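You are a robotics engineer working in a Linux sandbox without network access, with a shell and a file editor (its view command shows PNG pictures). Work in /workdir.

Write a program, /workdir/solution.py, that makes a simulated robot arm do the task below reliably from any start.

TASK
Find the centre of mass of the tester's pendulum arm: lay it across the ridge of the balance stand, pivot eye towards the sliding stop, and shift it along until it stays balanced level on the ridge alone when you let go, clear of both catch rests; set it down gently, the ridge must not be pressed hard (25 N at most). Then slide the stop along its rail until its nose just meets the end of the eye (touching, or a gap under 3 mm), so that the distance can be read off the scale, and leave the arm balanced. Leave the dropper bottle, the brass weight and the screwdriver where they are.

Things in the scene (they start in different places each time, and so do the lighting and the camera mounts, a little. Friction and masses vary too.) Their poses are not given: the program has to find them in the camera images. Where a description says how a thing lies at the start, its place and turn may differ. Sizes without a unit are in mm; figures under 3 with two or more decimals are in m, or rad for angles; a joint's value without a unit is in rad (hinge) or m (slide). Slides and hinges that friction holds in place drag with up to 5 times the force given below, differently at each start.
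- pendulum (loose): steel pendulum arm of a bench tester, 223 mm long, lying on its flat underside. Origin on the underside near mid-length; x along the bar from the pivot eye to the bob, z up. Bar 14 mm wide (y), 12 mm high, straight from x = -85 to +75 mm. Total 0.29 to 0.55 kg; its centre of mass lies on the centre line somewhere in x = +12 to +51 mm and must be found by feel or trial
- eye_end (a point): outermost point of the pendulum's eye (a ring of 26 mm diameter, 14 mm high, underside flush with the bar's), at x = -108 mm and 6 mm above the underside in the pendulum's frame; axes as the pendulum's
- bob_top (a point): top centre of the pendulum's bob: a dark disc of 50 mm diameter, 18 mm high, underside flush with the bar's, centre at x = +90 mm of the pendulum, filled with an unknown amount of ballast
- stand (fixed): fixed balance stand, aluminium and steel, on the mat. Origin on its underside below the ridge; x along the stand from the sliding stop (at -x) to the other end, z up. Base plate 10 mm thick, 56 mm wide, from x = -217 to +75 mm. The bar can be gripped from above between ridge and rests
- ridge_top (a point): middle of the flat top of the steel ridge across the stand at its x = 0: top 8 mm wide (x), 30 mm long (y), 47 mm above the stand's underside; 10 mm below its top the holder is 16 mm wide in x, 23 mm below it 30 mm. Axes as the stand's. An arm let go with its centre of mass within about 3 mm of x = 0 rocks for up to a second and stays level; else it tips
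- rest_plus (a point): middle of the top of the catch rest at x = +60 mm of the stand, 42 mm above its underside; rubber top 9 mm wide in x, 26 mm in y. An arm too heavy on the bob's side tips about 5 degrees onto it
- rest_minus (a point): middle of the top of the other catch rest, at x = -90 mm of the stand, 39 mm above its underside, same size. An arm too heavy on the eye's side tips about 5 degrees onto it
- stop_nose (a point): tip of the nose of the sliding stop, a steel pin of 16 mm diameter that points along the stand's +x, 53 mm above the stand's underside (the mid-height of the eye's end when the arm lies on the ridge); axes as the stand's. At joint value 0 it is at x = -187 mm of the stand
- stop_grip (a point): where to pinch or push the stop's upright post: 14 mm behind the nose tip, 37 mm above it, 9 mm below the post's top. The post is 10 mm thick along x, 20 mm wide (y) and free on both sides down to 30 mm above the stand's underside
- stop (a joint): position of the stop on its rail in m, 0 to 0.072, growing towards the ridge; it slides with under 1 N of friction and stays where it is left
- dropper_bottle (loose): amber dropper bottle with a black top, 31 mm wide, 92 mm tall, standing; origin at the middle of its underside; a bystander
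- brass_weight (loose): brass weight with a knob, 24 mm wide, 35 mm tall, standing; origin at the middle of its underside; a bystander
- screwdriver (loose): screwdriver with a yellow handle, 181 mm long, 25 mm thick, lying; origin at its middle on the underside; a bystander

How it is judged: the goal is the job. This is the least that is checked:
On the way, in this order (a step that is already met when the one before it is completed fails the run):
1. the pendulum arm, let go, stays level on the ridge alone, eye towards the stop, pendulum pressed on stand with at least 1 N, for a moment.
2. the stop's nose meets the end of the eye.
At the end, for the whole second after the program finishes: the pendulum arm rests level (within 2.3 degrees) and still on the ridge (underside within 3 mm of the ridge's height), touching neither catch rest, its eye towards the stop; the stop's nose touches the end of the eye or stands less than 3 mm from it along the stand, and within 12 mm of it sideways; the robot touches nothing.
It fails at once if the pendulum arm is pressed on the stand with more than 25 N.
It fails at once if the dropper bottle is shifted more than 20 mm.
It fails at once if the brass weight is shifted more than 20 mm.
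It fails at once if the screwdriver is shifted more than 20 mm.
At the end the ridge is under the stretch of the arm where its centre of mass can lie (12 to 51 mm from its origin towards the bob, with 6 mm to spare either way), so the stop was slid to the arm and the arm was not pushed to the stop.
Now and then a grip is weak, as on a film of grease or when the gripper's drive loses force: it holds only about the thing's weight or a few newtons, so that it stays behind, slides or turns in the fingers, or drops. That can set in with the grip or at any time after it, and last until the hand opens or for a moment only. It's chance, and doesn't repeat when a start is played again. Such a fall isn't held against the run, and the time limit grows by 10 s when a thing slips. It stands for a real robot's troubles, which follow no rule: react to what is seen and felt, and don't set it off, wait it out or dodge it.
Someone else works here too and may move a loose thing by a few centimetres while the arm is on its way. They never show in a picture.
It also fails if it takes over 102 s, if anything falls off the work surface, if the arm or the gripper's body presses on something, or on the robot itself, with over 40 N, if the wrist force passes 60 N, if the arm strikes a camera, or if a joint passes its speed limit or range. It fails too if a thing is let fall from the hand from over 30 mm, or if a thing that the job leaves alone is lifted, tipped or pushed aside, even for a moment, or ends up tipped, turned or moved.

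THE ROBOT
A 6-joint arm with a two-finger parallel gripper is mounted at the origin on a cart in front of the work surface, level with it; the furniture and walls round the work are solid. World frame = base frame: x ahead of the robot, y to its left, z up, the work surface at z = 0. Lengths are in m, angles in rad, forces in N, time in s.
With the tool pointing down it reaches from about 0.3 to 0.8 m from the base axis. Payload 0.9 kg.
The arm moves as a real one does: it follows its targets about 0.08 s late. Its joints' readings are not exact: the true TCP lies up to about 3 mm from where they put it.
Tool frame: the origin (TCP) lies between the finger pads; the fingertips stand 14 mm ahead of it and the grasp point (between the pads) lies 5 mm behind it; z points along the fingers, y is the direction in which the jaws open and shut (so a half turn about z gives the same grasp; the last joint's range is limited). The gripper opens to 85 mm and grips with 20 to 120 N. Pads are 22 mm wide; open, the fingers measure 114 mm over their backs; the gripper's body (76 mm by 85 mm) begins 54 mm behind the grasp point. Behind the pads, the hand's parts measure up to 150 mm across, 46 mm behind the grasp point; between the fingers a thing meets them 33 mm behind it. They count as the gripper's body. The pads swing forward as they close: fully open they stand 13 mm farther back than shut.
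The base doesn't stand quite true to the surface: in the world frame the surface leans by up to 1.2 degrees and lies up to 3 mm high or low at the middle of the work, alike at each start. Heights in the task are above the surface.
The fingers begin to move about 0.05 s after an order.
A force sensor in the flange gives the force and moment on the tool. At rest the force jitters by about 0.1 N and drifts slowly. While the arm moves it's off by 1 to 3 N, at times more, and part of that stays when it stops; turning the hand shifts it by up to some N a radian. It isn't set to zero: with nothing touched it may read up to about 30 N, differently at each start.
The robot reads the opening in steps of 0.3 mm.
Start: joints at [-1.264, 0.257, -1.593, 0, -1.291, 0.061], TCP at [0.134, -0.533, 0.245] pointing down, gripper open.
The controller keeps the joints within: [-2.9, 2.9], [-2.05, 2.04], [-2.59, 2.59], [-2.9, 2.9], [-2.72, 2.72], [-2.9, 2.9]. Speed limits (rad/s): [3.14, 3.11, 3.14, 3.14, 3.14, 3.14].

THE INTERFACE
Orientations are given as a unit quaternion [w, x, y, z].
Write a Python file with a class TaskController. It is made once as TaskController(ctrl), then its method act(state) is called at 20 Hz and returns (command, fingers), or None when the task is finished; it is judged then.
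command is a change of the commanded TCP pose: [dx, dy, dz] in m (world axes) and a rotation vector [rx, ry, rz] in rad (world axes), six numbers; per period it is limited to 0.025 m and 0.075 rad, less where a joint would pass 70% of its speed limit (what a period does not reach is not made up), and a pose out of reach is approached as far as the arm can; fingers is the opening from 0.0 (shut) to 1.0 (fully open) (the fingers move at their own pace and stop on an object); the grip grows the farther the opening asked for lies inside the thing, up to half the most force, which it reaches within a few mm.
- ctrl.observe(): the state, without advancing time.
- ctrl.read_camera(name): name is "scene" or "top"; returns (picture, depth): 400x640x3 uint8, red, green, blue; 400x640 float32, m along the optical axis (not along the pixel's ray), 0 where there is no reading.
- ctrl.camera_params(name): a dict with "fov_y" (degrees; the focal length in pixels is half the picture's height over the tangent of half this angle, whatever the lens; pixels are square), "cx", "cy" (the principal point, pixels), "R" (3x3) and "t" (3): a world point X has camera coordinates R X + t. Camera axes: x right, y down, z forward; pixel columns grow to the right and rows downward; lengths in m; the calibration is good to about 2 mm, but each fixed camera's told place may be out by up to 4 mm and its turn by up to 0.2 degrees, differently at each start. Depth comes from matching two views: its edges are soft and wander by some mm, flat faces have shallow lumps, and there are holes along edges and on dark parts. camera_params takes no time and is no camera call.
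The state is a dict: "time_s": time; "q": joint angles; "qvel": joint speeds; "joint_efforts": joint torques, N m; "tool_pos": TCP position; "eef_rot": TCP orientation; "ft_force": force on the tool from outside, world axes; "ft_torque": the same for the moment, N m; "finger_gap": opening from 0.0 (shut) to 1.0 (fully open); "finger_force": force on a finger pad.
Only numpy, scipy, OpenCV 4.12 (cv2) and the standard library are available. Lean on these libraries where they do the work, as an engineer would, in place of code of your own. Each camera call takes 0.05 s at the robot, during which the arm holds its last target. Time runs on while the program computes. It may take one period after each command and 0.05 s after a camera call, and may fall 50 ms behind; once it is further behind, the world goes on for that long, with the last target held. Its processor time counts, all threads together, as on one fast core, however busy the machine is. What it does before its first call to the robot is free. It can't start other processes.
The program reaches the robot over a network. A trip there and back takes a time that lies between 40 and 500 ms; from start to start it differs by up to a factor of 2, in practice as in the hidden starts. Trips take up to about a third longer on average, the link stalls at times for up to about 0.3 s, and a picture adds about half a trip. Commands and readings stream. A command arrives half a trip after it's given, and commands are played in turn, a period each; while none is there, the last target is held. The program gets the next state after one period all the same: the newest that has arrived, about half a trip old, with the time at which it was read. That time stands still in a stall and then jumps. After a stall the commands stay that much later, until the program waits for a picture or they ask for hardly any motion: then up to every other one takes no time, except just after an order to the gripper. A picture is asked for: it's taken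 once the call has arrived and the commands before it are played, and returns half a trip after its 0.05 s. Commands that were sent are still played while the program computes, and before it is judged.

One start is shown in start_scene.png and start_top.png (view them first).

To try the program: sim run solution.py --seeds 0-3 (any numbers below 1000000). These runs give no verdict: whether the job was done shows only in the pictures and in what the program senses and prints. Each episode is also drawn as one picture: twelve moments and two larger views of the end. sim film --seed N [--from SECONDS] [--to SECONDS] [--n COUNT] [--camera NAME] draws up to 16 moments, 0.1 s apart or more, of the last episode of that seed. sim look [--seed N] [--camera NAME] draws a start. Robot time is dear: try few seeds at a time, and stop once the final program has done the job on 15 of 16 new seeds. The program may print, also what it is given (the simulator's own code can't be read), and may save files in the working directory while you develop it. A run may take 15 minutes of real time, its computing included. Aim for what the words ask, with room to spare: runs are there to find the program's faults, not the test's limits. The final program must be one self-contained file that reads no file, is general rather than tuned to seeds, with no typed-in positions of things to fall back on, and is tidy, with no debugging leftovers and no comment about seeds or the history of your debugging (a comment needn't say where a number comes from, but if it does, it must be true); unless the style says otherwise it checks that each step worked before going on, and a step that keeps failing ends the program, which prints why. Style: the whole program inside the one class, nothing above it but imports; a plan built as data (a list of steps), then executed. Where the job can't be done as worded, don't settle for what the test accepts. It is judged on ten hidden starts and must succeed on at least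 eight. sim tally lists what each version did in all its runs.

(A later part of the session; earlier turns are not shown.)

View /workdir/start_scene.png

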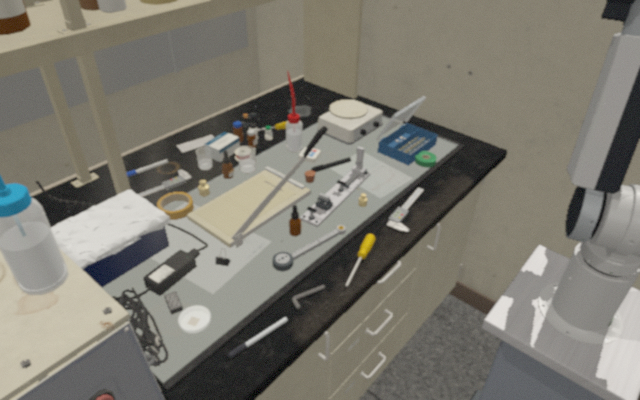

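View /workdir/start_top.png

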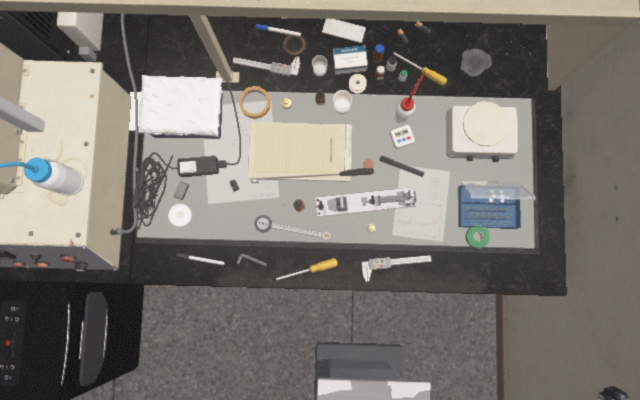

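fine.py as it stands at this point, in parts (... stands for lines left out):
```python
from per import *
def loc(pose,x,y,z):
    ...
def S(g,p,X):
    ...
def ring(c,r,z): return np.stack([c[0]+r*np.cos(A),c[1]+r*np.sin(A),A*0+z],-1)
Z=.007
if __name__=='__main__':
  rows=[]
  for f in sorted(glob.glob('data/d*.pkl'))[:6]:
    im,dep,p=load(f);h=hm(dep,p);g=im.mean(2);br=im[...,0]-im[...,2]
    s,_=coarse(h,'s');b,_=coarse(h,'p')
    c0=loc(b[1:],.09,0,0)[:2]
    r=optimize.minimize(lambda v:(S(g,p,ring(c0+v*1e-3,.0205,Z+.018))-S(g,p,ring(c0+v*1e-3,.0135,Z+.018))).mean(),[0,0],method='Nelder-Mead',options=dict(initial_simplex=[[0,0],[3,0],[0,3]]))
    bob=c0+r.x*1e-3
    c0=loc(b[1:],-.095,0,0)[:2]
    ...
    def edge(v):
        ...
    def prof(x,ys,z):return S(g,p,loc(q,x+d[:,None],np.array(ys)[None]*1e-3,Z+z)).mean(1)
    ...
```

```bash
cd /workdir; cat > solution.py <<'E'
import cv2
import numpy as np
from scipy import ndimage, optimize, sparse
from scipy.sparse.csgraph import dijkstra
from scipy.spatial.transform import Rotation


class TaskController:
    """Balances the pendulum arm on the ridge, then slides the stop up to its eye.

    The wrist sensor weighs the arm to find its centre of mass; the cameras then check the
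    balance, and a tipped arm is shifted and tried again. Things are located in the top
    camera's frame, and self.shift (found by touch) leads from there to the robot's frame.
    A pose in the plane is (x, y, yaw). Lengths are in m, heights are above the mat.
    """

    class StepFailed(Exception):
        """A step's own check was not met."""

    DT = 0.05
    TRIES = 5
    UP = np.array([0.0, 0.0, 1.0])

    # Pendulum, in its own frame: (x, height) of the tops of the eye and the bob.
    MARKS = {"eye": (-0.095, 0.014), "bob": (0.090, 0.018)}
    MARK_SPAN, EYE_END, BAR_WIDTH = 0.185, -0.108, 0.014
    COM_RANGE = (0.012, 0.051)

    # Stand, in its own frame. Blocks are (x from, x to, width, height).
    RIDGE_TOP, NOSE_HOME, POST_HOME, POST_TOP, TRAVEL = 0.047, -0.187, -0.201, 0.099, 0.072
    STAND_BLOCKS = [(-0.217, 0.075, 0.056, 0.010), (-0.217, -0.100, 0.030, 0.020),
                    (-0.015, 0.015, 0.040, 0.024), (-0.095, -0.085, 0.026, 0.039),
                    (0.055, 0.065, 0.026, 0.042), (-0.008, 0.008, 0.034, 0.047)]
    NOSE_GAP = 0.0013

    # Hand. Discs that cover it are (x, y, radius, height above the fingertips).
    STROKE, TIP, SENSOR_TO_TCP = 0.085, 0.014, 0.165
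    BAR_OPENING, POST_OPENING = 0.038, 0.050
    TIP_CLEARANCE = 0.003
    HAND_DISCS = ([(0, y, 0.014, 0.0) for y in (-0.02, 0, 0.02)]
                  + [(0, y, 0.018, 0.030) for y in (-0.034, 0.034)]
                  + [(0, y, 0.020, 0.055) for y in (-0.05, 0.05)] + [(0, 0, 0.043, 0.070)])

    # Height map of the reachable bench, and the fingertip heights at which the hand travels.
    CELL, MAP_ORIGIN, MAP_SHAPE = 0.004, np.array([0.25, -0.50]), (160, 288)
    LEVELS = (0.018, 0.063, 0.088, 0.130)

    def __init__(self, ctrl):
        self.ctrl = ctrl
        # Each step: name, action, and the step to go back to if its check fails.
        self.plan = [
            ("survey the bench", self.survey, "survey the bench"),
            ("feel the stop's home", self.home_stop, "feel the stop's home"),
            ("find the arm", self.find_arm, "find the arm"),
            ("grip the arm", self.grip_arm, "find the arm"),
            ("lift and weigh the arm", self.lift_arm, "find the arm"),
            ("carry it to the ridge", self.carry_arm, "find the arm"),
            ("set it down", self.set_down, "find the arm"),
            ("check the balance", self.check_balance, "grip the arm"),
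            ("slide the stop", self.slide_stop, "slide the stop"),
            ("check the result", self.check_result, "feel the stop's home"),
        ]
        self.stand_templates = [self.stand_template(a) for a in np.radians(np.arange(0, 360, 6))]
        self.mark_templates = {"bob": self.ring_template(0.0168, 0.0235, 0.007),
                               "eye": self.ring_template(0.0078, 0.0130, 0.003)}
        self.cameras = {name: dict(ctrl.camera_params(name)) for name in ("top", "scene")}
        self.images, self.first_depth, self.heights = {}, None, None
        self.state, self.fresh, self.lag = None, True, 0.4
        self.position = self.rotation = None
        self.opening = self.POST_OPENING
        self.plane, self.shift, self.mat_felt = np.zeros(3), np.zeros(3), False
        self.stand = self.post_home = None
        self.stop_travel = 0.0
        self.arm = None
        self.com, self.com_bounds = None, list(self.COM_RANGE)
        self.grip_x, self.grip_tip, self.flip = 0.0, self.TIP_CLEARANCE, 0.0
        self.unloaded = self.weight = None
        self.program = self.execute()

    # ------------------------------------------------------------------ running the plan

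    def act(self, state):
        self.fresh = self.state is None or state["time_s"] > self.state["time_s"]
        self.state = state
        if self.position is None:
            self.position, self.rotation = self.tcp, self.tool_rotation
        position, rotation = self.position, self.rotation
        if next(self.program, "finished") == "finished":
            return None
        turn = (self.rotation * rotation.inv()).as_rotvec()
        return np.r_[self.position - position, turn], self.opening / self.STROKE

    def execute(self):
        """Runs the plan. Steps are generators that yield once per control period."""
        names = [step[0] for step in self.plan]
        failures = dict.fromkeys(names, 0)
        index = 0
        while index < len(self.plan):
            name, action, resume = self.plan[index]
            try:
                yield from action()
                index += 1
            except self.StepFailed as why:
                failures[name] += 1
                self.say(f"'{name}' failed: {why}")
                if failures[name] == self.TRIES:
                    self.say(f"giving up: '{name}' failed {self.TRIES} times")
                    return
                index = names.index(resume)
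        self.say("done")

    def say(self, text):
        print(f"{self.state['time_s']:5.1f} s  {text}")

    def require(self, condition, why):
        if not condition:
            raise self.StepFailed(why)

    # ------------------------------------------------------------------ the steps

    def survey(self):
        """Finds the mat, the stand and the arm, then swings the hand round to the bench."""
        start = self.state["time_s"]
        depth = self.photograph("top", 3)
        self.lag = min((self.ctrl.observe()["time_s"] - start) / 3, 0.6) + 0.08
        side_depth = self.photograph("scene", 2)
        self.first_depth = depth
        rough = self.detect_stand(self.height_map(depth))
        self.plane = np.mean([self.fit_mat(name, d, rough)
                              for name, d in (("top", depth), ("scene", side_depth))], axis=0)
        self.stand = self.refine_stand(rough)
        self.heights = self.height_map(depth)
        self.arm = self.detect_arm()
        self.align_scene_camera()
        target = self.above(self.place(self.stand, self.POST_HOME), 0.2)
        target[:2] *= 0.8
        yield from self.move(target, self.hand_rotation(self.post_yaw()), speed=0.35)

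    def home_stop(self):
        """Draws the stop to the end of its rail, which places the stand in the robot's frame."""
        along = self.direction(self.stand[2])
        yield from self.pinch_post(self.stop_travel + 0.012)
        yield from self.wait(0.2)
        samples = []
        for i in range(200):
            samples.append((self.tcp @ along, self.force @ along))
            if self.force @ along - self.unloaded[:3] @ along > 9:
                break
            self.position = self.position - along * 0.006 * self.DT
            yield
        yield from self.wait(0.8)
        home = self.tcp @ along
        yield from self.move(self.position + along * 0.004)
        yield from self.wait(0.5)
        yield from self.release_post()
        self.post_home = home
        self.stop_travel = 0.0
        seen = self.above(self.place(self.stand, self.POST_HOME), 0)
        self.shift += along * (home - seen @ along)

    def find_arm(self):
        """Stands back from the work and looks where the arm and the obstacles are now."""
        eye_side = self.place(self.stand, -0.14)
        viewpoint = eye_side * (1 - 0.16 / np.linalg.norm(eye_side))
        yield from self.travel(viewpoint, self.hand_yaw, self.LEVELS[-1])
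        yield from self.settle()
        self.update_heights(self.photograph("top", 2))
        self.photograph("scene", 2)
        self.arm = self.detect_arm()

    def grip_arm(self):
        """Grips the bar near its centre of mass, with the fingertips just above its underside."""
        pose, pitch = self.arm["pose"], self.arm["pitch"]
        self.flip = min((0.0, np.pi), key=lambda flip: max(
            abs(self.wrist_angle(p[:2], p[2] + flip)) for p in (pose, self.stand)))
        grip_x = self.choose_grip()
        spot, underside = self.place(pose, grip_x), self.underside(grip_x)
        rotation = self.hand_rotation(pose[2], pitch, self.flip)
        self.opening = self.BAR_OPENING
        yield from self.travel(spot, pose[2] + self.flip, underside + 0.03)
        yield from self.move(self.above(spot, underside + 0.028), rotation)
        yield from self.settle()
        self.require(self.arm_unmoved(), "the arm is no longer where it was seen")

        if self.arm["on"] == "mat" and not self.mat_felt:
            yield from self.feel_mat(spot)
        if self.com is None:
            yield from self.move(self.above(spot, underside + 0.010), speed=0.04)
            yield from self.settle()
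            self.unloaded = yield from self.read_wrench(0.8)
        touched = yield from self.descend(self.above(spot, underside + self.TIP_CLEARANCE)[2], 0.015, 4.0)
        yield from self.settle()
        self.require(not touched, "the fingers met something on the way down")
        self.grip_tip = self.tip_height - underside
        self.grip_x = self.to_frame(pose, self.tcp - self.shift)[0]
        yield from self.set_fingers(0.0)
        if not self.holding:
            yield from self.set_fingers(self.BAR_OPENING)
            raise self.StepFailed("the fingers did not close on the bar")

    def lift_arm(self):
        """Lifts the arm clear, levels it, and weighs it if its centre of mass is not yet known."""
        pose = self.arm["pose"]
        yield from self.move(self.position + 0.014 * self.UP,
                             self.hand_rotation(pose[2], 0.0, self.flip), speed=0.03)
        yield from self.settle()
        loaded = yield from self.read_wrench(0.8 if self.com is None else 0.1)
        yield from self.check_hold()
        if self.com is None:
            weight, lever = self.weigh(loaded, self.unloaded)
            com = self.grip_x + lever
            self.say(f"weight {weight:.2f} N, centre of mass at x = {com * 1e3:.1f} mm")
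            low, high = self.COM_RANGE
            if not (2.4 < weight < 6.0 and low - 0.006 < com < high + 0.006):
                yield from self.abandon("the weighing is not plausible")
            self.weight, self.com = weight, float(np.clip(com, low, high))

    def carry_arm(self):
        """Carries the arm, low and round the bystanders, until its centre of mass is over the ridge."""
        yaw = self.stand[2] + self.flip
        arrived = yield from self.travel(self.ridge_spot(), yaw, self.RIDGE_TOP + 0.01, carrying=True)
        if not arrived:
            yield from self.abandon("the arm slipped or met something on the way")
        yield from self.settle()
        yield from self.check_hold()

    def set_down(self):
        """Lowers the arm until the ridge is felt to carry it, and lets go slowly."""
        spot = self.ridge_spot()
        seated = self.above(spot, self.RIDGE_TOP + self.grip_tip)
        yield from self.move(seated + 0.004 * self.UP, speed=0.02)
        yield from self.settle()
        self.position = self.position + np.r_[(seated - self.tcp)[:2], 0]
        loaded = yield from self.read_wrench(0.5)
        touched = yield from self.descend(seated[2] - 0.005, 0.002, 1.3)
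        yield from self.settle()
        held = self.holding
        if held and touched:
            self.shift[2] += self.tcp[2] - seated[2]
        yield from self.let_go()
        unloaded = yield from self.read_wrench(0.6)
        print('second weighing', self.weigh(loaded, unloaded), self.grip_x + self.weigh(loaded, unloaded)[1])
        self.require(held, "the arm slipped out of the fingers")

    def check_balance(self):
        """Looks whether the arm stays level; the way it tips narrows down its centre of mass."""
        yield from self.find_arm()
        self.require(self.arm["on"] == "ridge", "the arm does not lie along the stand")
        ridge_x = self.to_frame(self.arm["pose"], self.stand)[0]
        pitch = self.arm["pitch"]
        self.say(f"ridge under x = {ridge_x * 1e3:.1f} mm, bob end {np.degrees(pitch):+.1f} degrees up")
        if pitch:
            if pitch < 0:
                self.com_bounds[0] = ridge_x + 0.003
            else:
                self.com_bounds[1] = ridge_x - 0.003
            low, high = self.com_bounds
            margin = min(0.003, (high - low) / 2)
            self.com = float(np.clip(self.com, low + margin, high - margin))
            raise self.StepFailed("the arm tipped onto a catch rest")
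        self.require(abs(self.eye_end()[1]) < 0.007, "the eye is not in line with the stop")

    def slide_stop(self):
        """Slides the stop until its nose stands just short of the end of the eye."""
        along = self.direction(self.stand[2])
        wanted = self.eye_end()[0] - self.NOSE_GAP - self.NOSE_HOME
        self.require(0 < wanted < self.TRAVEL, "the eye is out of the stop's reach")
        yield from self.pinch_post(min(self.stop_travel + 0.004, wanted - 0.003))
        yield from self.creep(along, self.post_home + wanted)
        self.stop_travel = self.tcp @ along - self.post_home
        yield from self.release_post()
        gap = self.NOSE_GAP + wanted - self.stop_travel
        self.say(f"stop at {self.stop_travel * 1e3:.1f} mm, gap {gap * 1e3:.1f} mm")
        self.require(0.0003 < gap < 0.0023, "the stop did not come to its place")

    def check_result(self):
        yield from self.find_arm()
        self.require(self.arm["on"] == "ridge" and not self.arm["pitch"], "the arm is not balanced")
        gap = self.eye_end()[0] - self.NOSE_HOME - self.stop_travel
        self.say(f"the arm is level, gap {gap * 1e3:.1f} mm")
        self.require(-0.001 < gap < 0.003, "the arm has moved away from the stop")

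    # ------------------------------------------------------------------ handling

    def pinch_post(self, travel):
        """Closes the jaws along the rail on the stop's post, which centres itself between them."""
        spot = self.place(self.stand, self.POST_HOME + travel)
        self.opening = self.POST_OPENING
        yield from self.travel(spot, self.post_yaw(), self.LEVELS[-1])
        yield from self.move(self.above(spot, self.POST_TOP + 0.008))
        yield from self.settle()
        touched = yield from self.descend(self.above(spot, self.POST_TOP - 0.017)[2], 0.025, 5.0)
        yield from self.settle()
        self.unloaded = yield from self.read_wrench(0.2)
        if not touched:
            yield from self.set_fingers(0.007, rate=0.06)
        if touched or not 0.007 < self.gap < 0.014:
            yield from self.release_post()
            raise self.StepFailed("the fingers did not close on the stop's post")

    def release_post(self):
        yield from self.set_fingers(0.030, rate=0.05)
        yield from self.move(self.above(self.position - self.shift, self.LEVELS[-1]))

    def feel_mat(self, spot):
        """Touches the mat beside the bar with the fingertips to learn its true height."""
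        yield from self.move(self.above(spot, 0.018), speed=0.05)
        yield from self.descend(self.above(spot, 0.008)[2], 0.015, 3.0)
        touched = yield from self.descend(self.above(spot, -0.012)[2], 0.007, 2.5)
        yield from self.settle()
        error = self.tip_height - 0.001
        if not touched or error > 0.008:
            yield from self.move(self.above(spot, 0.03), speed=0.05)
            raise self.StepFailed("the fingertips did not reach the mat")
        self.shift[2] += error
        self.mat_felt = True

    def check_hold(self):
        """Checks that the arm hangs level in the fingers, and where along and across it they are."""
        if not self.holding:
            yield from self.abandon("the arm slipped out of the fingers")
        self.photograph("top", 1)
        self.photograph("scene", 1)
        yaw = self.hand_yaw + self.flip
        along, across = self.direction(yaw), self.direction(yaw + np.pi / 2)

        def expected(mark):
            x, height = self.MARKS[mark]
            return (self.tcp - self.shift + along * (x - self.grip_x)
                    + self.UP * (height - self.TIP - self.grip_tip))

        eye = self.find_mark("top", "eye", expected("eye"), 0.015)
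        if eye is not None:
            error = eye - expected("eye")
            self.shift -= across * (error @ across)
            self.grip_x -= error @ along
            print('hold', error @ along, error @ across)
        seen = {mark: self.find_mark("scene", mark, expected(mark), 0.03) for mark in self.MARKS}
        rises = [self.height_on_ray(expected(mark), point) - expected(mark)[2]
                 for mark, point in seen.items() if point is not None]
        print('rises', rises)
        if not rises or np.abs(rises).max() > 0.007:
            yield from self.abandon("the arm has turned or slid in the fingers")

    def abandon(self, why):
        """Lowers whatever the hand still holds until it is supported, lets go, and fails the step."""
        yield from self.settle()
        if self.holding:
            yield from self.descend(self.above(self.position - self.shift, self.grip_tip)[2], 0.008, 1.5)
            yield from self.settle()
        yield from self.let_go()
        raise self.StepFailed(why)

    def let_go(self):
        if self.holding:
            self.opening = self.BAR_WIDTH - 0.004
            yield from self.set_fingers(self.BAR_WIDTH + 0.003, rate=0.012, wait=False)
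            yield from self.set_fingers(0.030, rate=0.05)

    def weigh(self, loaded, unloaded):
        """The arm's weight, and how far towards the bob from the TCP its centre of mass is."""
        load = loaded - unloaded
        weight = max(-load[2], 0.1)
        from_sensor = np.array([load[4], -load[3], 0.0]) / weight
        tcp_from_sensor = self.tool_rotation.apply([0, 0, self.SENSOR_TO_TCP])
        return weight, (from_sensor - tcp_from_sensor) @ self.direction(self.hand_yaw + self.flip)

    def choose_grip(self):
        """The place on the bar nearest the centre of mass where the hand has room."""
        pose = self.arm["pose"]
        aim = np.mean(self.COM_RANGE) if self.com is None else self.com
        xs = np.arange(-0.05, 0.048, 0.002)
        crowding = self.crowding(self.obstacles(with_stand=False), self.HAND_DISCS,
                                 self.place(pose, xs), pose[2], self.underside(aim) + self.TIP_CLEARANCE)
        return xs[np.argmin(crowding + ((xs - aim) / 0.02) ** 2)]

    def underside(self, x):
        return self.arm["height"] + x * np.sin(self.arm["pitch"])

    def ridge_spot(self):
        return self.place(self.stand, self.grip_x - self.com)

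    def eye_end(self):
        """The end of the eye in the stand's frame."""
        return self.to_frame(self.stand, self.place(self.arm["pose"], self.EYE_END))

    def post_yaw(self):
        post = self.place(self.stand, self.POST_HOME)
        return min((self.stand[2] + np.pi / 2, self.stand[2] - np.pi / 2),
                   key=lambda yaw: abs(self.wrist_angle(post, yaw)))

    # ------------------------------------------------------------------ the robot's readings

    @property
    def tcp(self):
        return np.array(self.state["tool_pos"])

    @property
    def tool_rotation(self):
        return Rotation.from_quat(np.roll(self.state["eef_rot"], -1))

    @property
    def hand_yaw(self):
        x, y, _ = self.rotation.apply([1, 0, 0])
        return np.arctan2(y, x)

    @property
    def tip_height(self):
        return self.tcp[2] - self.above(self.tcp - self.shift, 0)[2]

    @property
    def force(self):
        return np.array(self.state["ft_force"])

    @property
    def gap(self):
        return self.state["finger_gap"] * self.STROKE

    @property
    def holding(self):
        return abs(self.gap - self.BAR_WIDTH) < 0.004

    def read_wrench(self, seconds):
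        readings = []
        while len(readings) < seconds / self.DT:
            yield
            if self.fresh:
                readings.append(np.r_[self.force, self.state["ft_torque"]])
        return np.mean(readings, axis=0)

    # ------------------------------------------------------------------ motion

    def wait(self, seconds):
        end = self.state["time_s"] + seconds
        while self.state["time_s"] < end:
            yield

    def settle(self):
        """Waits until the commands sent have been played and the hand has come to rest."""
        yield from self.wait(self.lag)
        for _ in range(10):
            before = self.tcp
            yield from self.wait(0.09)
            if np.linalg.norm(self.tcp - before) < 0.00012:
                return

    def set_fingers(self, opening, rate=0.1, wait=True):
        while abs(opening - self.opening) > 1e-9:
            self.opening += np.clip(opening - self.opening, -rate * self.DT, rate * self.DT)
            yield
        if wait:
            yield from self.wait(self.lag)
            for _ in range(10):
                before = self.gap
                yield from self.wait(0.09)
                if abs(self.gap - before) < 0.0002:
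                    return

    def move(self, position, rotation=None, speed=0.15, alarm=None):
        """Moves in a straight line at a mean speed. Returns False if the alarm cut it short."""
        start, start_rotation = self.position, self.rotation
        turn = np.zeros(3) if rotation is None else (rotation * start_rotation.inv()).as_rotvec()
        distance = np.linalg.norm(position - start)
        seconds = max(distance / speed, np.sqrt(6 * distance / 1.0), np.linalg.norm(turn) / 0.9)
        count = int(np.ceil(seconds / self.DT))
        for u in np.arange(1, count + 1) / max(count, 1):
            if alarm is not None and alarm():
                return False
            blend = u * u * (3 - 2 * u)
            self.position = start + (position - start) * blend
            self.rotation = Rotation.from_rotvec(turn * blend) * start_rotation
            yield
        return True

    def descend(self, z, speed, threshold):
        """Lowers the TCP to z, pausing while the link stalls. Returns True if it was pushed back."""
        baseline = (yield from self.read_wrench(0.1))[2]
        end = None
        while end is None or self.state["time_s"] < end:
            if self.force[2] - baseline > threshold:
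                return True
            if self.position[2] <= z + 1e-9:
                end = end or self.state["time_s"] + self.lag
            elif self.fresh:
                self.position = self.position - self.UP * min(speed * self.DT, self.position[2] - z)
            yield
        return False

    def creep(self, along, goal):
        """Brings the measured TCP up to `goal` along a direction without passing it."""
        short = goal - 0.003 - self.position @ along
        if short > 0:
            yield from self.move(self.position + along * short, speed=0.03)
            yield from self.settle()
        for _ in range(12):
            short = goal - self.tcp @ along
            if short < 0.00025:
                return
            yield from self.move(self.position + along * min(0.7 * short, 0.002), speed=0.005)
            yield from self.settle()

    def travel(self, spot, yaw, height, carrying=False):
        """Takes the hand by a planned route to `spot`, at the first travel level above `height`."""
        resting = self.force

        def alarm():
            return not self.holding or np.linalg.norm(self.force - resting) > 7.0

        for xy, level, hand_yaw in self.route(spot, yaw, height, carrying):
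            arrived = yield from self.move(self.above(xy, level), self.hand_rotation(hand_yaw),
                                           0.12 if carrying else 0.22, alarm if carrying else None)
            if not arrived:
                return False
        return True

    # ------------------------------------------------------------------ route planning

    def route(self, goal, yaw, height, carrying):
        """Cheapest way over a grid of places and travel levels, as (xy, level, yaw) corners.

        The hand keeps away from whatever reaches its height. A carried arm also stays low
        and does not pass over loose things if there is a way round, so a slip does no harm.
        """
        start, start_yaw = (self.position - self.shift)[:2], self.hand_yaw
        turn = self.wrist_angle(start, start_yaw) - self.wrist_angle(goal, yaw) \
            + np.arctan2(goal[1], goal[0]) - np.arctan2(start[1], start[0])

        def yaw_at(xy):
            behind, ahead = (np.linalg.norm(xy - end, axis=-1) + 1e-9 for end in (start, goal))
            return start_yaw + turn * behind / (behind + ahead)

        step = 0.01
        low, high = np.minimum(start, goal) - 0.14, np.maximum(start, goal) + 0.14
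        grid = np.stack(np.meshgrid(*map(np.arange, low, high, (step, step)), indexing="ij"), -1)
        yaws, discs = yaw_at(grid), self.HAND_DISCS
        obstacles = self.obstacles(with_arm=not carrying)
        cost = 1 + 1e3 * (np.abs(np.linalg.norm(grid, axis=-1) - 0.55) > 0.23)
        if carrying:
            sign = np.cos(self.flip)
            load = [(sign * (x - self.grip_x), 0, 0.01, -self.grip_tip) for x in np.linspace(-0.1, 0.06, 9)]
            load.append((sign * (self.MARKS["bob"][0] - self.grip_x), 0, 0.025, -self.grip_tip))
            discs = discs + load
            beneath = self.crowding(self.obstacles(with_stand=False), load, grid, yaws, self.LEVELS[0])
            cost = cost + np.minimum(beneath, 8)
        cost = np.array([cost + 5 * self.crowding(obstacles, discs, grid, yaws, level)
                         + (25 * level if carrying else 3 * (self.LEVELS[-1] - level))
                         for level in self.LEVELS])

        index = np.arange(cost.size).reshape(cost.shape)
        links = [(index[:-1], index[1:], 0.04), (index[:, :-1], index[:, 1:], step),
                 (index[:, :, :-1], index[:, :, 1:], step),
                 (index[:, :-1, :-1], index[:, 1:, 1:], step * 1.414),
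                 (index[:, :-1, 1:], index[:, 1:, :-1], step * 1.414)]
        a, b, length = (np.concatenate([np.broadcast_to(link[k], link[0].shape).ravel() for link in links])
                        for k in range(3))
        graph = sparse.csr_matrix((length * (cost.flat[a] + cost.flat[b]), (a, b)), (cost.size,) * 2)

        def node(xy, level):
            layer = min(np.searchsorted(self.LEVELS, level), len(self.LEVELS) - 1)
            return index[(layer, *np.round((xy - low) / step).astype(int))]

        clear_of = 0.0 if carrying else 0.025
        here = self.position[2] - self.above(start, 0)[2]
        path = [node(start, here + clear_of - 0.004)]
        _, towards_goal = dijkstra(graph, directed=False, indices=node(goal, height), return_predecessors=True)
        while towards_goal[path[-1]] >= 0:
            path.append(towards_goal[path[-1]])
        layers, i, j = np.unravel_index(path, cost.shape)
        points = grid[i, j]
        points[(points == points[-1]).all(axis=1)] = goal
        points[(i == i[0]) & (j == j[0])] = start
        points, layers = np.vstack([points, goal]), np.r_[layers, layers[-1]]

        corners = []
        for leg in np.split(np.arange(len(points)), np.flatnonzero(np.diff(layers)) + 1):
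            line = cv2.approxPolyDP((points[leg] * 1e3).astype(np.float32), 7.0, False)[:, 0] / 1e3
            if len(leg) > 1 or not corners:
                corners += [(xy, self.LEVELS[layers[leg[0]]], yaw_at(xy)) for xy in line.astype(float)]
        return corners + [(goal, self.LEVELS[layers[-1]], yaw)]

    def crowding(self, obstacles, discs, xy, yaw, level):
        """A cost that grows as the discs, with the fingertips at `level`, near things of their height."""
        total, room = 0.0, {}
        for x, y, radius, rise in discs:
            if rise not in room:
                free = (obstacles < max(level + rise - 0.008, 0.005)).astype(np.uint8)
                room[rise] = cv2.distanceTransform(free, cv2.DIST_L2, 5) * self.CELL
            cell = (self.place((xy[..., 0], xy[..., 1], yaw), x, y) - self.MAP_ORIGIN) / self.CELL
            distance = ndimage.map_coordinates(room[rise], np.moveaxis(cell, -1, 0), order=1, mode="nearest")
            total = total + (np.maximum(radius + 0.018 - distance, 0) / 0.006) ** 2
        return total

    def obstacles(self, with_stand=True, with_arm=False):
        """The height map, with the stand and the arm either left out or drawn in their true shape."""
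        cells = self.map_cells()
        # Soft depth edges make slim things look lower than they are.
        heights = np.where(self.heights > 0.010, self.heights * 1.4, 0.0)
        sx, sy = self.to_frame(self.stand, cells)
        ax, ay = self.to_frame(self.arm["pose"], cells)
        on_bar, from_bob = (ax > -0.12) & (ax < 0.09), np.hypot(ax - self.MARKS["bob"][0], ay)
        heights[(sx > -0.235) & (sx < 0.087) & (np.abs(sy) < 0.040)] = 0
        heights[(on_bar & (np.abs(ay) < 0.020)) | (from_bob < 0.036)] = 0
        if with_stand:
            stop = (-0.215 + self.stop_travel, -0.180 + self.stop_travel, 0.030, self.POST_TOP)
            for x0, x1, width, top in self.STAND_BLOCKS + [stop]:
                heights[(sx > x0) & (sx < x1) & (np.abs(sy) < width / 2)] = top
        if with_arm:
            outline = (on_bar & (np.abs(ay) < 0.010)) | (from_bob < 0.025)
            heights = np.maximum(heights, outline * (self.underside(ax) + 0.018))
        return heights

    # ------------------------------------------------------------------ geometry

    @staticmethod
    def direction(yaw):
        return np.array([np.cos(yaw), np.sin(yaw), 0.0])

    @staticmethod
    def place(pose, x, y=0.0):
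        """The world xy of a point given in the frame of `pose`."""
        c, s = np.cos(pose[2]), np.sin(pose[2])
        return np.stack([pose[0] + c * x - s * y, pose[1] + s * x + c * y], axis=-1)

    @staticmethod
    def to_frame(pose, point):
        c, s = np.cos(pose[2]), np.sin(pose[2])
        dx, dy = point[..., 0] - pose[0], point[..., 1] - pose[1]
        return c * dx + s * dy, c * dy - s * dx

    def raised(self, xy, height):
        """The point at a height above the mat, in the cameras' frame."""
        z = xy[..., :2] @ self.plane[:2] + self.plane[2] + height
        return np.concatenate([xy[..., :2], z[..., None]], axis=-1)

    def above(self, xy, height):
        """The TCP position that puts the fingertips at a height above a place the cameras saw."""
        return self.raised(xy, height + self.TIP) + self.shift

    @staticmethod
    def hand_rotation(yaw, pitch=0.0, flip=0.0):
        return Rotation.from_euler("ZYZ", [yaw, -pitch, flip]) * Rotation.from_euler("x", np.pi)

    @staticmethod
    def wrist_angle(xy, yaw):
        """The last joint's angle with the hand pointing down at `xy`."""
        return (np.arctan2(xy[1], xy[0]) - yaw + np.pi) % (2 * np.pi) - np.pi

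    # ------------------------------------------------------------------ cameras

    def photograph(self, name, count):
        """Keeps the mean of some pictures and returns their mean depth (0 where there is none)."""
        pictures, depths = zip(*(self.ctrl.read_camera(name) for _ in range(count)))
        self.images[name] = np.mean(pictures, axis=0, dtype=np.float32)
        return np.sum(depths, axis=0) / np.maximum(np.count_nonzero(depths, axis=0), 1)

    def focal_length(self, name):
        return self.images[name].shape[0] / 2 / np.tan(np.radians(self.cameras[name]["fov_y"]) / 2)

    def camera_centre(self, name):
        return -self.cameras[name]["t"] @ self.cameras[name]["R"]

    def cloud(self, name, depth):
        camera, f = self.cameras[name], self.focal_length(name)
        v, u = np.indices(depth.shape)
        points = np.stack([(u - camera["cx"]) / f * depth, (v - camera["cy"]) / f * depth, depth], -1)
        return (points - camera["t"]) @ camera["R"]

    def colours(self, name, points):
        """The picture's colours at a two-dimensional array of world points."""
        camera = self.cameras[name]
        local = points @ camera["R"].T + camera["t"]
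        pixels = local[..., :2] / local[..., 2:] * self.focal_length(name) + [camera["cx"], camera["cy"]]
        return cv2.remap(self.images[name], pixels.astype(np.float32), None, cv2.INTER_CUBIC)

    def on_ray(self, name, point, z):
        """The point at height z that a camera sees in the same place as `point`."""
        centre = self.camera_centre(name)
        return centre + (point - centre) * (z - centre[2]) / (point[2] - centre[2])

    def height_on_ray(self, top_point, scene_point):
        """The z at which the two cameras' rays through these points come closest."""
        top, scene = self.camera_centre("top"), self.camera_centre("scene")
        rays = np.column_stack([top_point - top, scene - scene_point])
        return top[2] + np.linalg.lstsq(rays, scene - top, rcond=None)[0][0] * rays[2, 0]

    def map_cells(self):
        return np.moveaxis(np.indices(self.MAP_SHAPE), 0, -1) * self.CELL + self.MAP_ORIGIN

    def height_map(self, depth):
        valid = (depth > 0).astype(np.float32)
        weight = cv2.GaussianBlur(valid, (0, 0), 0.8)
        smooth = cv2.GaussianBlur(depth.astype(np.float32), (0, 0), 0.8) / np.maximum(weight, 1e-3)
        points = self.cloud("top", smooth)[weight > 0.2]
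        cell = np.round((points[:, :2] - self.MAP_ORIGIN) / self.CELL).astype(int)
        inside = ((cell >= 0) & (cell < self.MAP_SHAPE)).all(axis=1) & (points[:, 2] < 0.3)
        points, cell = points[inside], cell[inside]
        heights = np.full(self.MAP_SHAPE, -0.01, np.float32)
        np.maximum.at(heights, tuple(cell.T), (points[:, 2] - self.raised(points, 0)[:, 2]).astype(np.float32))
        heights = cv2.morphologyEx(heights, cv2.MORPH_CLOSE, np.ones((3, 3)))
        beside = ndimage.binary_dilation(heights > 0.012, iterations=2)
        return heights - np.median(heights[~beside & (heights > -0.004)])

    def update_heights(self, depth):
        """A new height map; where the robot is in the way, the first view stands in."""
        robot = (depth > 0) & (self.first_depth - depth > 0.11)
        robot = cv2.dilate(robot.astype(np.uint8), np.ones((17, 17))) > 0
        self.heights = self.height_map(np.where(robot, self.first_depth, depth))

    def fit_mat(self, name, depth, stand):
        """The plane z = a x + b y + c of the light surface round the stand."""
        points = self.cloud(name, depth)[(depth > 0) & (self.images[name].mean(axis=2) > 110)]
        x, y = self.to_frame(stand, points)
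        points = points[(np.abs(x) < 0.35) & (np.abs(y) < 0.13) & (np.abs(y) > 0.04) & (np.abs(points[:, 2]) < 0.04)]
        self.require(len(points) > 500, "the mat is not seen")
        basis = np.column_stack([points[:, :2], np.ones(len(points))])
        plane = np.array([0, 0, np.median(points[:, 2])])
        for band in (0.010, 0.007, 0.006, 0.005):
            near = np.abs(basis @ plane - points[:, 2]) < band
            plane = np.linalg.lstsq(basis[near], points[near, 2], rcond=None)[0]
        return plane

    # ------------------------------------------------------------------ finding the stand

    def stand_template(self, yaw):
        """The stand's blurred relief at half the map's resolution, centred on its plate."""
        cells = (np.moveaxis(np.indices((90, 90)), 0, -1) - 44.5) * self.CELL
        x, y = self.to_frame((0, 0, yaw), cells)
        x = x - 0.07
        relief = np.zeros(x.shape, np.float32)
        for x0, x1, width, top in self.STAND_BLOCKS + [(-0.212, -0.190, 0.026, 0.06)]:
            relief[(x > x0) & (x < x1) & (np.abs(y) < width / 2)] = top
        mask = ((x > -0.23) & (x < 0.09) & (np.abs(y) < 0.045)).astype(np.float32)
        relief, mask = (cv2.resize(image, (45, 45), interpolation=cv2.INTER_AREA)
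                        for image in (cv2.GaussianBlur(relief, (0, 0), 1.2), mask))
        relief = (relief - np.average(relief, weights=mask)) * mask
        return yaw, relief / np.linalg.norm(relief), mask

    def detect_stand(self, heights):
        """A rough pose, by normalised correlation of the height map with the stand's relief."""
        small = cv2.resize(np.clip(heights, -0.005, 0.06), None, fx=0.5, fy=0.5, interpolation=cv2.INTER_AREA)
        found = []
        for yaw, relief, mask in self.stand_templates:
            spread = cv2.filter2D(small ** 2, -1, mask) - cv2.filter2D(small, -1, mask) ** 2 / mask.sum()
            _, score, _, (j, i) = cv2.minMaxLoc(cv2.filter2D(small, -1, relief) / np.sqrt(np.maximum(spread, 1e-3)))
            found.append((score, *((2 * np.array([i, j]) + 0.5) * self.CELL + self.MAP_ORIGIN), yaw))
        score, *pose = max(found)
        print('stand score', score)
        self.require(score > 0.6, "the stand is not seen")
        return np.r_[self.place(pose, 0.07), pose[2]]

    def refine_stand(self, pose):
        """Fits the plate's long edges, then the ridge and the dark rests along it, in the picture."""
        def brightness(pose, x, y, height):
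            x, y = np.broadcast_arrays(np.reshape(x, (-1, 1)), np.reshape(y, (1, -1)))
            return self.colours("top", self.raised(self.place(pose, x, y), height)).mean(axis=2)

        def nudged(change):
            yaw = pose[2] + np.radians(change[1])
            return np.r_[self.place((*self.place(pose, -0.07, change[0] * 1e-3), yaw), 0.07), yaw]

        def edge_cost(change):
            inside_out = brightness(nudged(change), np.linspace(-0.19, 0.06, 80),
                                    [-0.0255, 0.0255, -0.0305, 0.0305], 0.010)
            return -np.clip(inside_out[:, :2] - inside_out[:, 2:], -60, 60).mean()

        change = optimize.brute(edge_cost, (slice(-8, 8.1, 2), slice(-6, 6.1, 1)), finish=None)
        simplex = change + np.array([[0, 0], [1, 0], [0, 0.5]])
        pose = nudged(optimize.minimize(edge_cost, change, method="Nelder-Mead",
                                        options={"initial_simplex": simplex, "xatol": 0.02, "fatol": 0.02}).x)

        # Only the half of each rest away from the camera shows clear of the post beneath it.
        far_half = -np.sign(self.to_frame(pose, self.camera_centre("top"))[1]) * np.linspace(0.005, 0.011, 7)
        slides = np.arange(-0.014, 0.014, 0.0001)
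        responses = []
        for x, ys, height, sign in ((0.060, far_half, 0.042, -1), (-0.090, far_half, 0.039, -1),
                                    (0.0, np.linspace(-0.012, 0.012, 13), self.RIDGE_TOP, 1)):
            profile = brightness(pose, x + slides, ys, height).mean(axis=1)
            responses.append(sign * ndimage.gaussian_filter1d(profile, 22))
        common = np.argmax(np.sum(responses, axis=0))
        near = np.abs(slides - slides[common]) < 0.003
        offsets = [slides[near][np.argmax(response[near])] for response in responses]
        print('offsets', np.round(np.array(offsets) * 1e3, 1))
        self.require(np.ptp(offsets) < 0.004, "the ridge and the rests do not fit the stand")
        return np.r_[self.place(pose, np.mean(offsets)), pose[2]]

    # ------------------------------------------------------------------ finding the arm

    @staticmethod
    def ring_template(inner, outer, hole):
        """A disc against the ring round it, at 1 mm a pixel, and the mask of the pixels that count."""
        size = int(outer * 1e3) + 1
        radius = np.hypot(*np.mgrid[-size:size + 1, -size:size + 1]) * 1e-3
        mask = np.clip((outer - radius) / 0.001, 0, 1) * np.clip((radius - hole) / 0.001, 0, 1)
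        disc = np.tanh((inner - radius) / 0.0025)
        disc = (disc - np.average(disc, weights=mask)) * mask
        return (disc / np.linalg.norm(disc)).astype(np.float32), mask.astype(np.float32)

    def mark_scores(self, name, mark, points):
        """How much each point of a 1 mm grid looks like the bob's light lid or the eye's brass bush."""
        colours = self.colours(name, points)
        if mark == "bob":
            image, noise = colours.mean(axis=2), 8.0
        else:
            image, noise = colours[..., 0] - colours[..., 2], 5.0
        disc, mask = self.mark_templates[mark]
        image = image - image.mean()
        spread = cv2.filter2D(image ** 2, -1, mask) - cv2.filter2D(image, -1, mask) ** 2 / mask.sum()
        return cv2.filter2D(image, -1, disc) / np.sqrt(np.maximum(spread, 0) + noise ** 2 * mask.sum())

    def find_mark(self, name, mark, guess, reach):
        """Where a camera sees the mark on the level plane through `guess`, or None."""
        inner, outer = int(reach * 1e3), int(reach * 1e3) + 26
        offsets = np.moveaxis(np.mgrid[-outer:outer + 1, -outer:outer + 1, 0:1], 0, -1)[:, :, 0] * 1e-3
        scores = self.mark_scores(name, mark, guess + offsets)[26:-26, 26:-26]
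        i, j = np.unravel_index(scores.argmax(), scores.shape)
        self.last_score = scores[i, j]
        if scores[i, j] < 0.6 or min(i, j) == 0 or max(i, j) == 2 * inner:
            return None
        fine = [(c - a) / (2 * (2 * b - a - c)) for a, b, c in (scores[i - 1:i + 2, j], scores[i, j - 1:j + 2])]
        return guess + np.array([i - inner + fine[0], j - inner + fine[1], 0]) * 1e-3

    def search_marks(self):
        """The best pair of bob and eye the right distance apart, anywhere on the mat near the stand."""
        corner = np.r_[self.stand[:2] - [0.22, 0.32], self.raised(self.stand, 0.035)[2]]
        points = corner + np.moveaxis(np.mgrid[0:400, 0:800, 0:1], 0, -1)[:, :, 0] * 1e-3
        peaks = {}
        for mark in self.MARKS:
            scores = self.mark_scores("top", mark, points)
            best = (scores == cv2.dilate(scores, np.ones((15, 15)))) & (scores > 0.6)
            peaks[mark] = list(zip(scores[best], points[best]))
        print({m: sorted((round(float(s), 2) for s, _ in p), reverse=True)[:5] for m, p in peaks.items()})
        pairs = [(bob_score + eye_score, {"bob": bob, "eye": eye})
                 for bob_score, bob in peaks["bob"] for eye_score, eye in peaks["eye"]
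                 if -0.015 < np.linalg.norm(bob - eye) - self.MARK_SPAN < 0.008]
        self.require(pairs, "the arm is not seen")
        return max(pairs, key=lambda pair: pair[0])[1]

    def detect_arm(self):
        """The arm's pose, its pitch (bob up), the height of its origin, and what it lies on."""
        marks = self.search_marks()
        marks = {mark: self.find_mark("top", mark, point, 0.004) for mark, point in marks.items()}
        self.require(all(point is not None for point in marks.values()), "the arm is not seen clearly")
        x, y = self.to_frame(self.stand, np.linspace(marks["eye"], marks["bob"], 30))
        over_stand = ((x > -0.225) & (x < 0.085) & (np.abs(y) < 0.033)).any()
        arm = {"on": "mat", "pitch": 0.0, "height": 0.0}
        if over_stand:
            arm = self.arm_on_stand(marks, x, y)
        for mark, (x, top) in self.MARKS.items():
            height = arm["height"] + x * np.sin(arm["pitch"]) + top
            marks[mark] = self.on_ray("top", marks[mark], self.raised(marks[mark], height)[2])
        dx, dy, _ = marks["bob"] - marks["eye"]
        yaw = np.arctan2(dy, dx)
        origin = self.place((*marks["bob"][:2], yaw), self.MARKS["bob"][1] * np.sin(arm["pitch"]) - self.MARKS["bob"][0] * np.cos(arm["pitch"]))
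        print('span', np.hypot(dx, dy))
        return {**arm, "pose": np.r_[origin, yaw], "marks": marks}

    def arm_on_stand(self, marks, x, y):
        """Height and pitch by triangulation; x and y run from eye to bob in the stand's frame."""
        undersides = {}
        for mark, point in marks.items():
            guess = self.on_ray("top", point, self.raised(point, 0.05)[2])
            seen = self.find_mark("scene", mark, guess, 0.05)
            print(mark, 'scene score', self.last_score)
            if seen is not None:
                z = self.height_on_ray(point, seen)
                if np.linalg.norm(self.on_ray("top", point, z) - self.on_ray("scene", seen, z)) < 0.008:
                    undersides[self.MARKS[mark][0]] = z - self.raised(point, self.MARKS[mark][1])[2]
        print('undersides', undersides)
        ridge_x = np.interp(0, x, np.linspace(self.MARKS["eye"][0], self.MARKS["bob"][0], len(x)))
        across_ridge = x[0] < -0.03 and x[-1] > 0.02 and np.abs(y[(x > -0.1) & (x < 0.07)]).max() < 0.018
        if across_ridge and len(undersides) == 1:
            undersides[ridge_x] = self.RIDGE_TOP
        self.require(len(undersides) == 2, "the arm's height on the stand cannot be seen")
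        slope, height = np.polyfit(list(undersides), list(undersides.values()), 1)
        print('pitch', np.degrees(slope))
        if not (across_ridge and abs(height + slope * ridge_x - self.RIDGE_TOP) < 0.007):
            return {"on": "stand", "pitch": np.arcsin(np.clip(slope, -0.5, 0.5)), "height": height}
        pitch = 0.0 if abs(slope) < np.radians(2.5) else np.sign(slope) * np.radians(5.2)
        return {"on": "ridge", "pitch": pitch, "height": self.RIDGE_TOP - ridge_x * np.sin(pitch)}

    def align_scene_camera(self):
        """Shifts the scene camera's told place so that it sees the arm where the top camera does."""
        seen = {mark: self.find_mark("scene", mark, point, 0.025) for mark, point in self.arm["marks"].items()}
        errors = [point - self.arm["marks"][mark] for mark, point in seen.items() if point is not None]
        print('align', np.round(np.array(errors) * 1e3, 1).tolist())
        self.require(errors, "the scene camera does not see the arm")
        camera = self.cameras["scene"]
        camera["t"] = camera["t"] + camera["R"] @ np.mean(errors, axis=0)

    def arm_unmoved(self):
        """With the hand above the bar: whether a mark that still shows is where it was."""
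        for name, tolerance in (("top", 0.003), ("scene", 0.006)):
            self.photograph(name, 1)
            for mark, point in self.arm["marks"].items():
                seen = self.find_mark(name, mark, point, 0.01)
                if seen is not None and np.linalg.norm(seen - point) < tolerance:
                    return True
        return False
E
cat > off.py <<'E'
import pickle,glob,time,sys,numpy as np,cv2
from solution import TaskController as T
np.set_printoptions(precision=4,suppress=True)
class C:
    def __init__(s,d):s.d=d;s.i=0
    def camera_params(s,n):return s.d[n+'_p']
    def read_camera(s,n):s.i+=1;return s.d[n][s.i%len(s.d[n])]
    def observe(s):return dict(s.d['st'],time_s=.75)
out=[]
for f in sorted(glob.glob(sys.argv[1])):
    d=pickle.load(open(f,'rb'));t=T(C(d));t0=time.process_time();t.act(d['st'])
    print(f,'cpu',round(time.process_time()-t0,2),t.stand,t.plane,t.raised(t.stand,0)[2],t.arm['pose'])
    t.grip_x=t.choose_grip();t.com=.03;print('grip',t.grip_x)
    pose=t.arm['pose'];t.position=t.above(t.place(pose,t.grip_x),.017);t.rotation=t.hand_rotation(pose[2])
    t0=time.process_time();r=t.route(t.ridge_spot(),t.stand[2],.057,True);print('route',time.process_time()-t0,[(c[0].round(3).tolist(),c[1]) for c in r]);print()
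    o=t.obstacles();im=cv2.applyColorMap(np.clip(o/.13*255,0,255).astype(np.uint8),cv2.COLORMAP_TURBO);im=cv2.resize(im,None,fx=4,fy=4,interpolation=0)
    px=lambda p:tuple((((p-t.MAP_ORIGIN)/t.CELL+.5)*4).astype(int)[::-1].tolist())
    for xy,l,y in r:
        q=(*xy,y);col={.018:(255,255,255),.063:(0,255,255)}.get(l,(255,0,255))
        cv2.line(im,px(t.place(q,-.108-t.grip_x)),px(t.place(q,.09-t.grip_x)),col,1);cv2.circle(im,px(t.place(q,.09-t.grip_x)),25,col)
    cv2.polylines(im,[np.array([px(c[0]) for c in r])],False,(0,0,255),2)
    out.append(im[::-1,::-1][110:500,100:950])
while len(out)%2:out.append(out[0]*0)
cv2.imwrite('a.png',np.vstack([np.hstack(out[i:i+2]) for i in range(0,len(out),2)]))
E
python3 off.py 'data/d*.pkl'
```

View /workdir/a.png

```text
stand score 0.9083766937255859
offsets [-1.9 -2.  -1. ]
{'eye': [0.96, 0.68, 0.64], 'bob': [0.98, 0.69, 0.68, 0.61]}
span 0.18479102313253531
align [[-8.0, -1.5, 0.0], [-8.5, -1.4, 0.0]]
data/d00.pkl cpu 0.59 [0.6453 0.1217 1.4258] [0.0049 0.0095 0.0018] 0.00607435531484121 [0.567  0.3556 1.5629]
grip 0.03200000000000007
route 0.031443781000000115 [([0.567, 0.388], 0.018), ([0.527, 0.344], 0.018), ([0.527, 0.164], 0.018), ([0.527, 0.164], 0.063), ([0.547, 0.144], 0.063), ([0.607, 0.144], 0.063), ([0.627, 0.124], 0.063), ([0.646, 0.124], 0.063), ([0.646, 0.124], 0.063)]

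stand score 0.8853894472122192
offsets [-3.  -1.2 -2.4]
{'eye': [0.95, 0.69], 'bob': [0.97, 0.67, 0.61]}
span 0.1846480866967285
align [[2.6, 4.9, 0.0], [1.8, 4.6, 0.0]]
data/d01.pkl cpu 0.5 [0.6231 0.0738 1.5977] [0.0027 0.0057 0.0072] 0.009233087302101673 [0.56   0.313  1.5382]
grip 0.03200000000000007
route 0.025734160000000283 [([0.561, 0.345], 0.018), ([0.501, 0.286], 0.018), ([0.501, 0.176], 0.018), ([0.501, 0.176], 0.063), ([0.501, 0.056], 0.063), ([0.521, 0.026], 0.063), ([0.571, 0.026], 0.063), ([0.623, 0.076], 0.063), ([0.623, 0.076], 0.063)]

stand score 0.8950656056404114
offsets [-1.9 -1.  -2.2]
{'eye': [0.95, 0.65], 'bob': [0.95, 0.69, 0.69, 0.65, 0.62]}
span 0.1849844871216789
align [[3.2, -2.7, 0.0], [3.6, -1.8, 0.0]]
data/d02.pkl cpu 0.52 [0.6463 0.1052 1.7083] [0.0068 0.0098 0.0004] 0.0058600834698454285 [0.593  0.2986 1.3264]
grip 0.03200000000000007
route 0.02474433900000017 [([0.601, 0.33], 0.018), ([0.541, 0.267], 0.018), ([0.551, 0.177], 0.018), ([0.551, 0.177], 0.063), ([0.621, 0.107], 0.063), ([0.646, 0.107], 0.063), ([0.646, 0.107], 0.063)]

stand score 0.9237774014472961
offsets [-6.5 -6.2 -6.2]
{'eye': [0.93, 0.7, 0.66, 0.62, 0.62], 'bob': [0.97, 0.74, 0.67, 0.62]}
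span 0.1852303794486852
align [[-8.7, 6.5, 0.0], [-9.5, 8.4, 0.0]]
data/d03.pkl cpu 0.52 [0.599  0.0849 1.4477] [0.0006 0.0102 0.0067] 0.007974115341288949 [0.581  0.3082 1.4899]
grip 0.03200000000000007
route 0.02423748899999989 [([0.584, 0.34], 0.018), ([0.554, 0.307], 0.018), ([0.554, 0.197], 0.018), ([0.554, 0.197], 0.063), ([0.574, 0.167], 0.063), ([0.574, 0.117], 0.063), ([0.599, 0.087], 0.063), ([0.599, 0.087], 0.063)]

stand score 0.8893643617630005
offsets [4.3 5.3 3.6]
{'eye': [0.94, 0.65], 'bob': [0.98, 0.61]}
span 0.18453277083251662
align [[5.4, 0.9, 0.0], [5.3, 0.4, 0.0]]
data/d04.pkl cpu 0.55 [0.6313 0.0164 1.508 ] [0.0041 0.0074 0.0042] 0.00691060645609602 [0.6177 0.224  1.2211]
grip -0.011999999999999969
route 0.025886689999999213 [([0.614, 0.213], 0.018), ([0.594, 0.144], 0.018), ([0.554, 0.104], 0.018), ([0.554, 0.054], 0.018), ([0.554, 0.054], 0.063), ([0.629, -0.026], 0.063), ([0.629, -0.026], 0.063)]

stand score 0.9317556023597717
offsets [-4.5 -3.4 -4.5]
{'eye': [0.94, 0.64], 'bob': [0.98, 0.72, 0.63]}
span 0.18479014865355609
align [[5.5, -1.6, 0.0], [6.2, -1.4, 0.0]]
data/d05.pkl cpu 0.43 [0.5849 0.0317 1.4391] [0.002  0.0058 0.0043] 0.005677701138640519 [0.6383 0.2371 1.8929]
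grip 0.038000000000000075
route 0.02713396100000054 [([0.626, 0.273], 0.018), ([0.626, 0.33], 0.018), ([0.586, 0.38], 0.018), ([0.556, 0.38], 0.018), ([0.516, 0.34], 0.018), ([0.516, 0.23], 0.018), ([0.516, 0.23], 0.063), ([0.526, 0.12], 0.063), ([0.586, 0.04], 0.063), ([0.586, 0.04], 0.063)]
```

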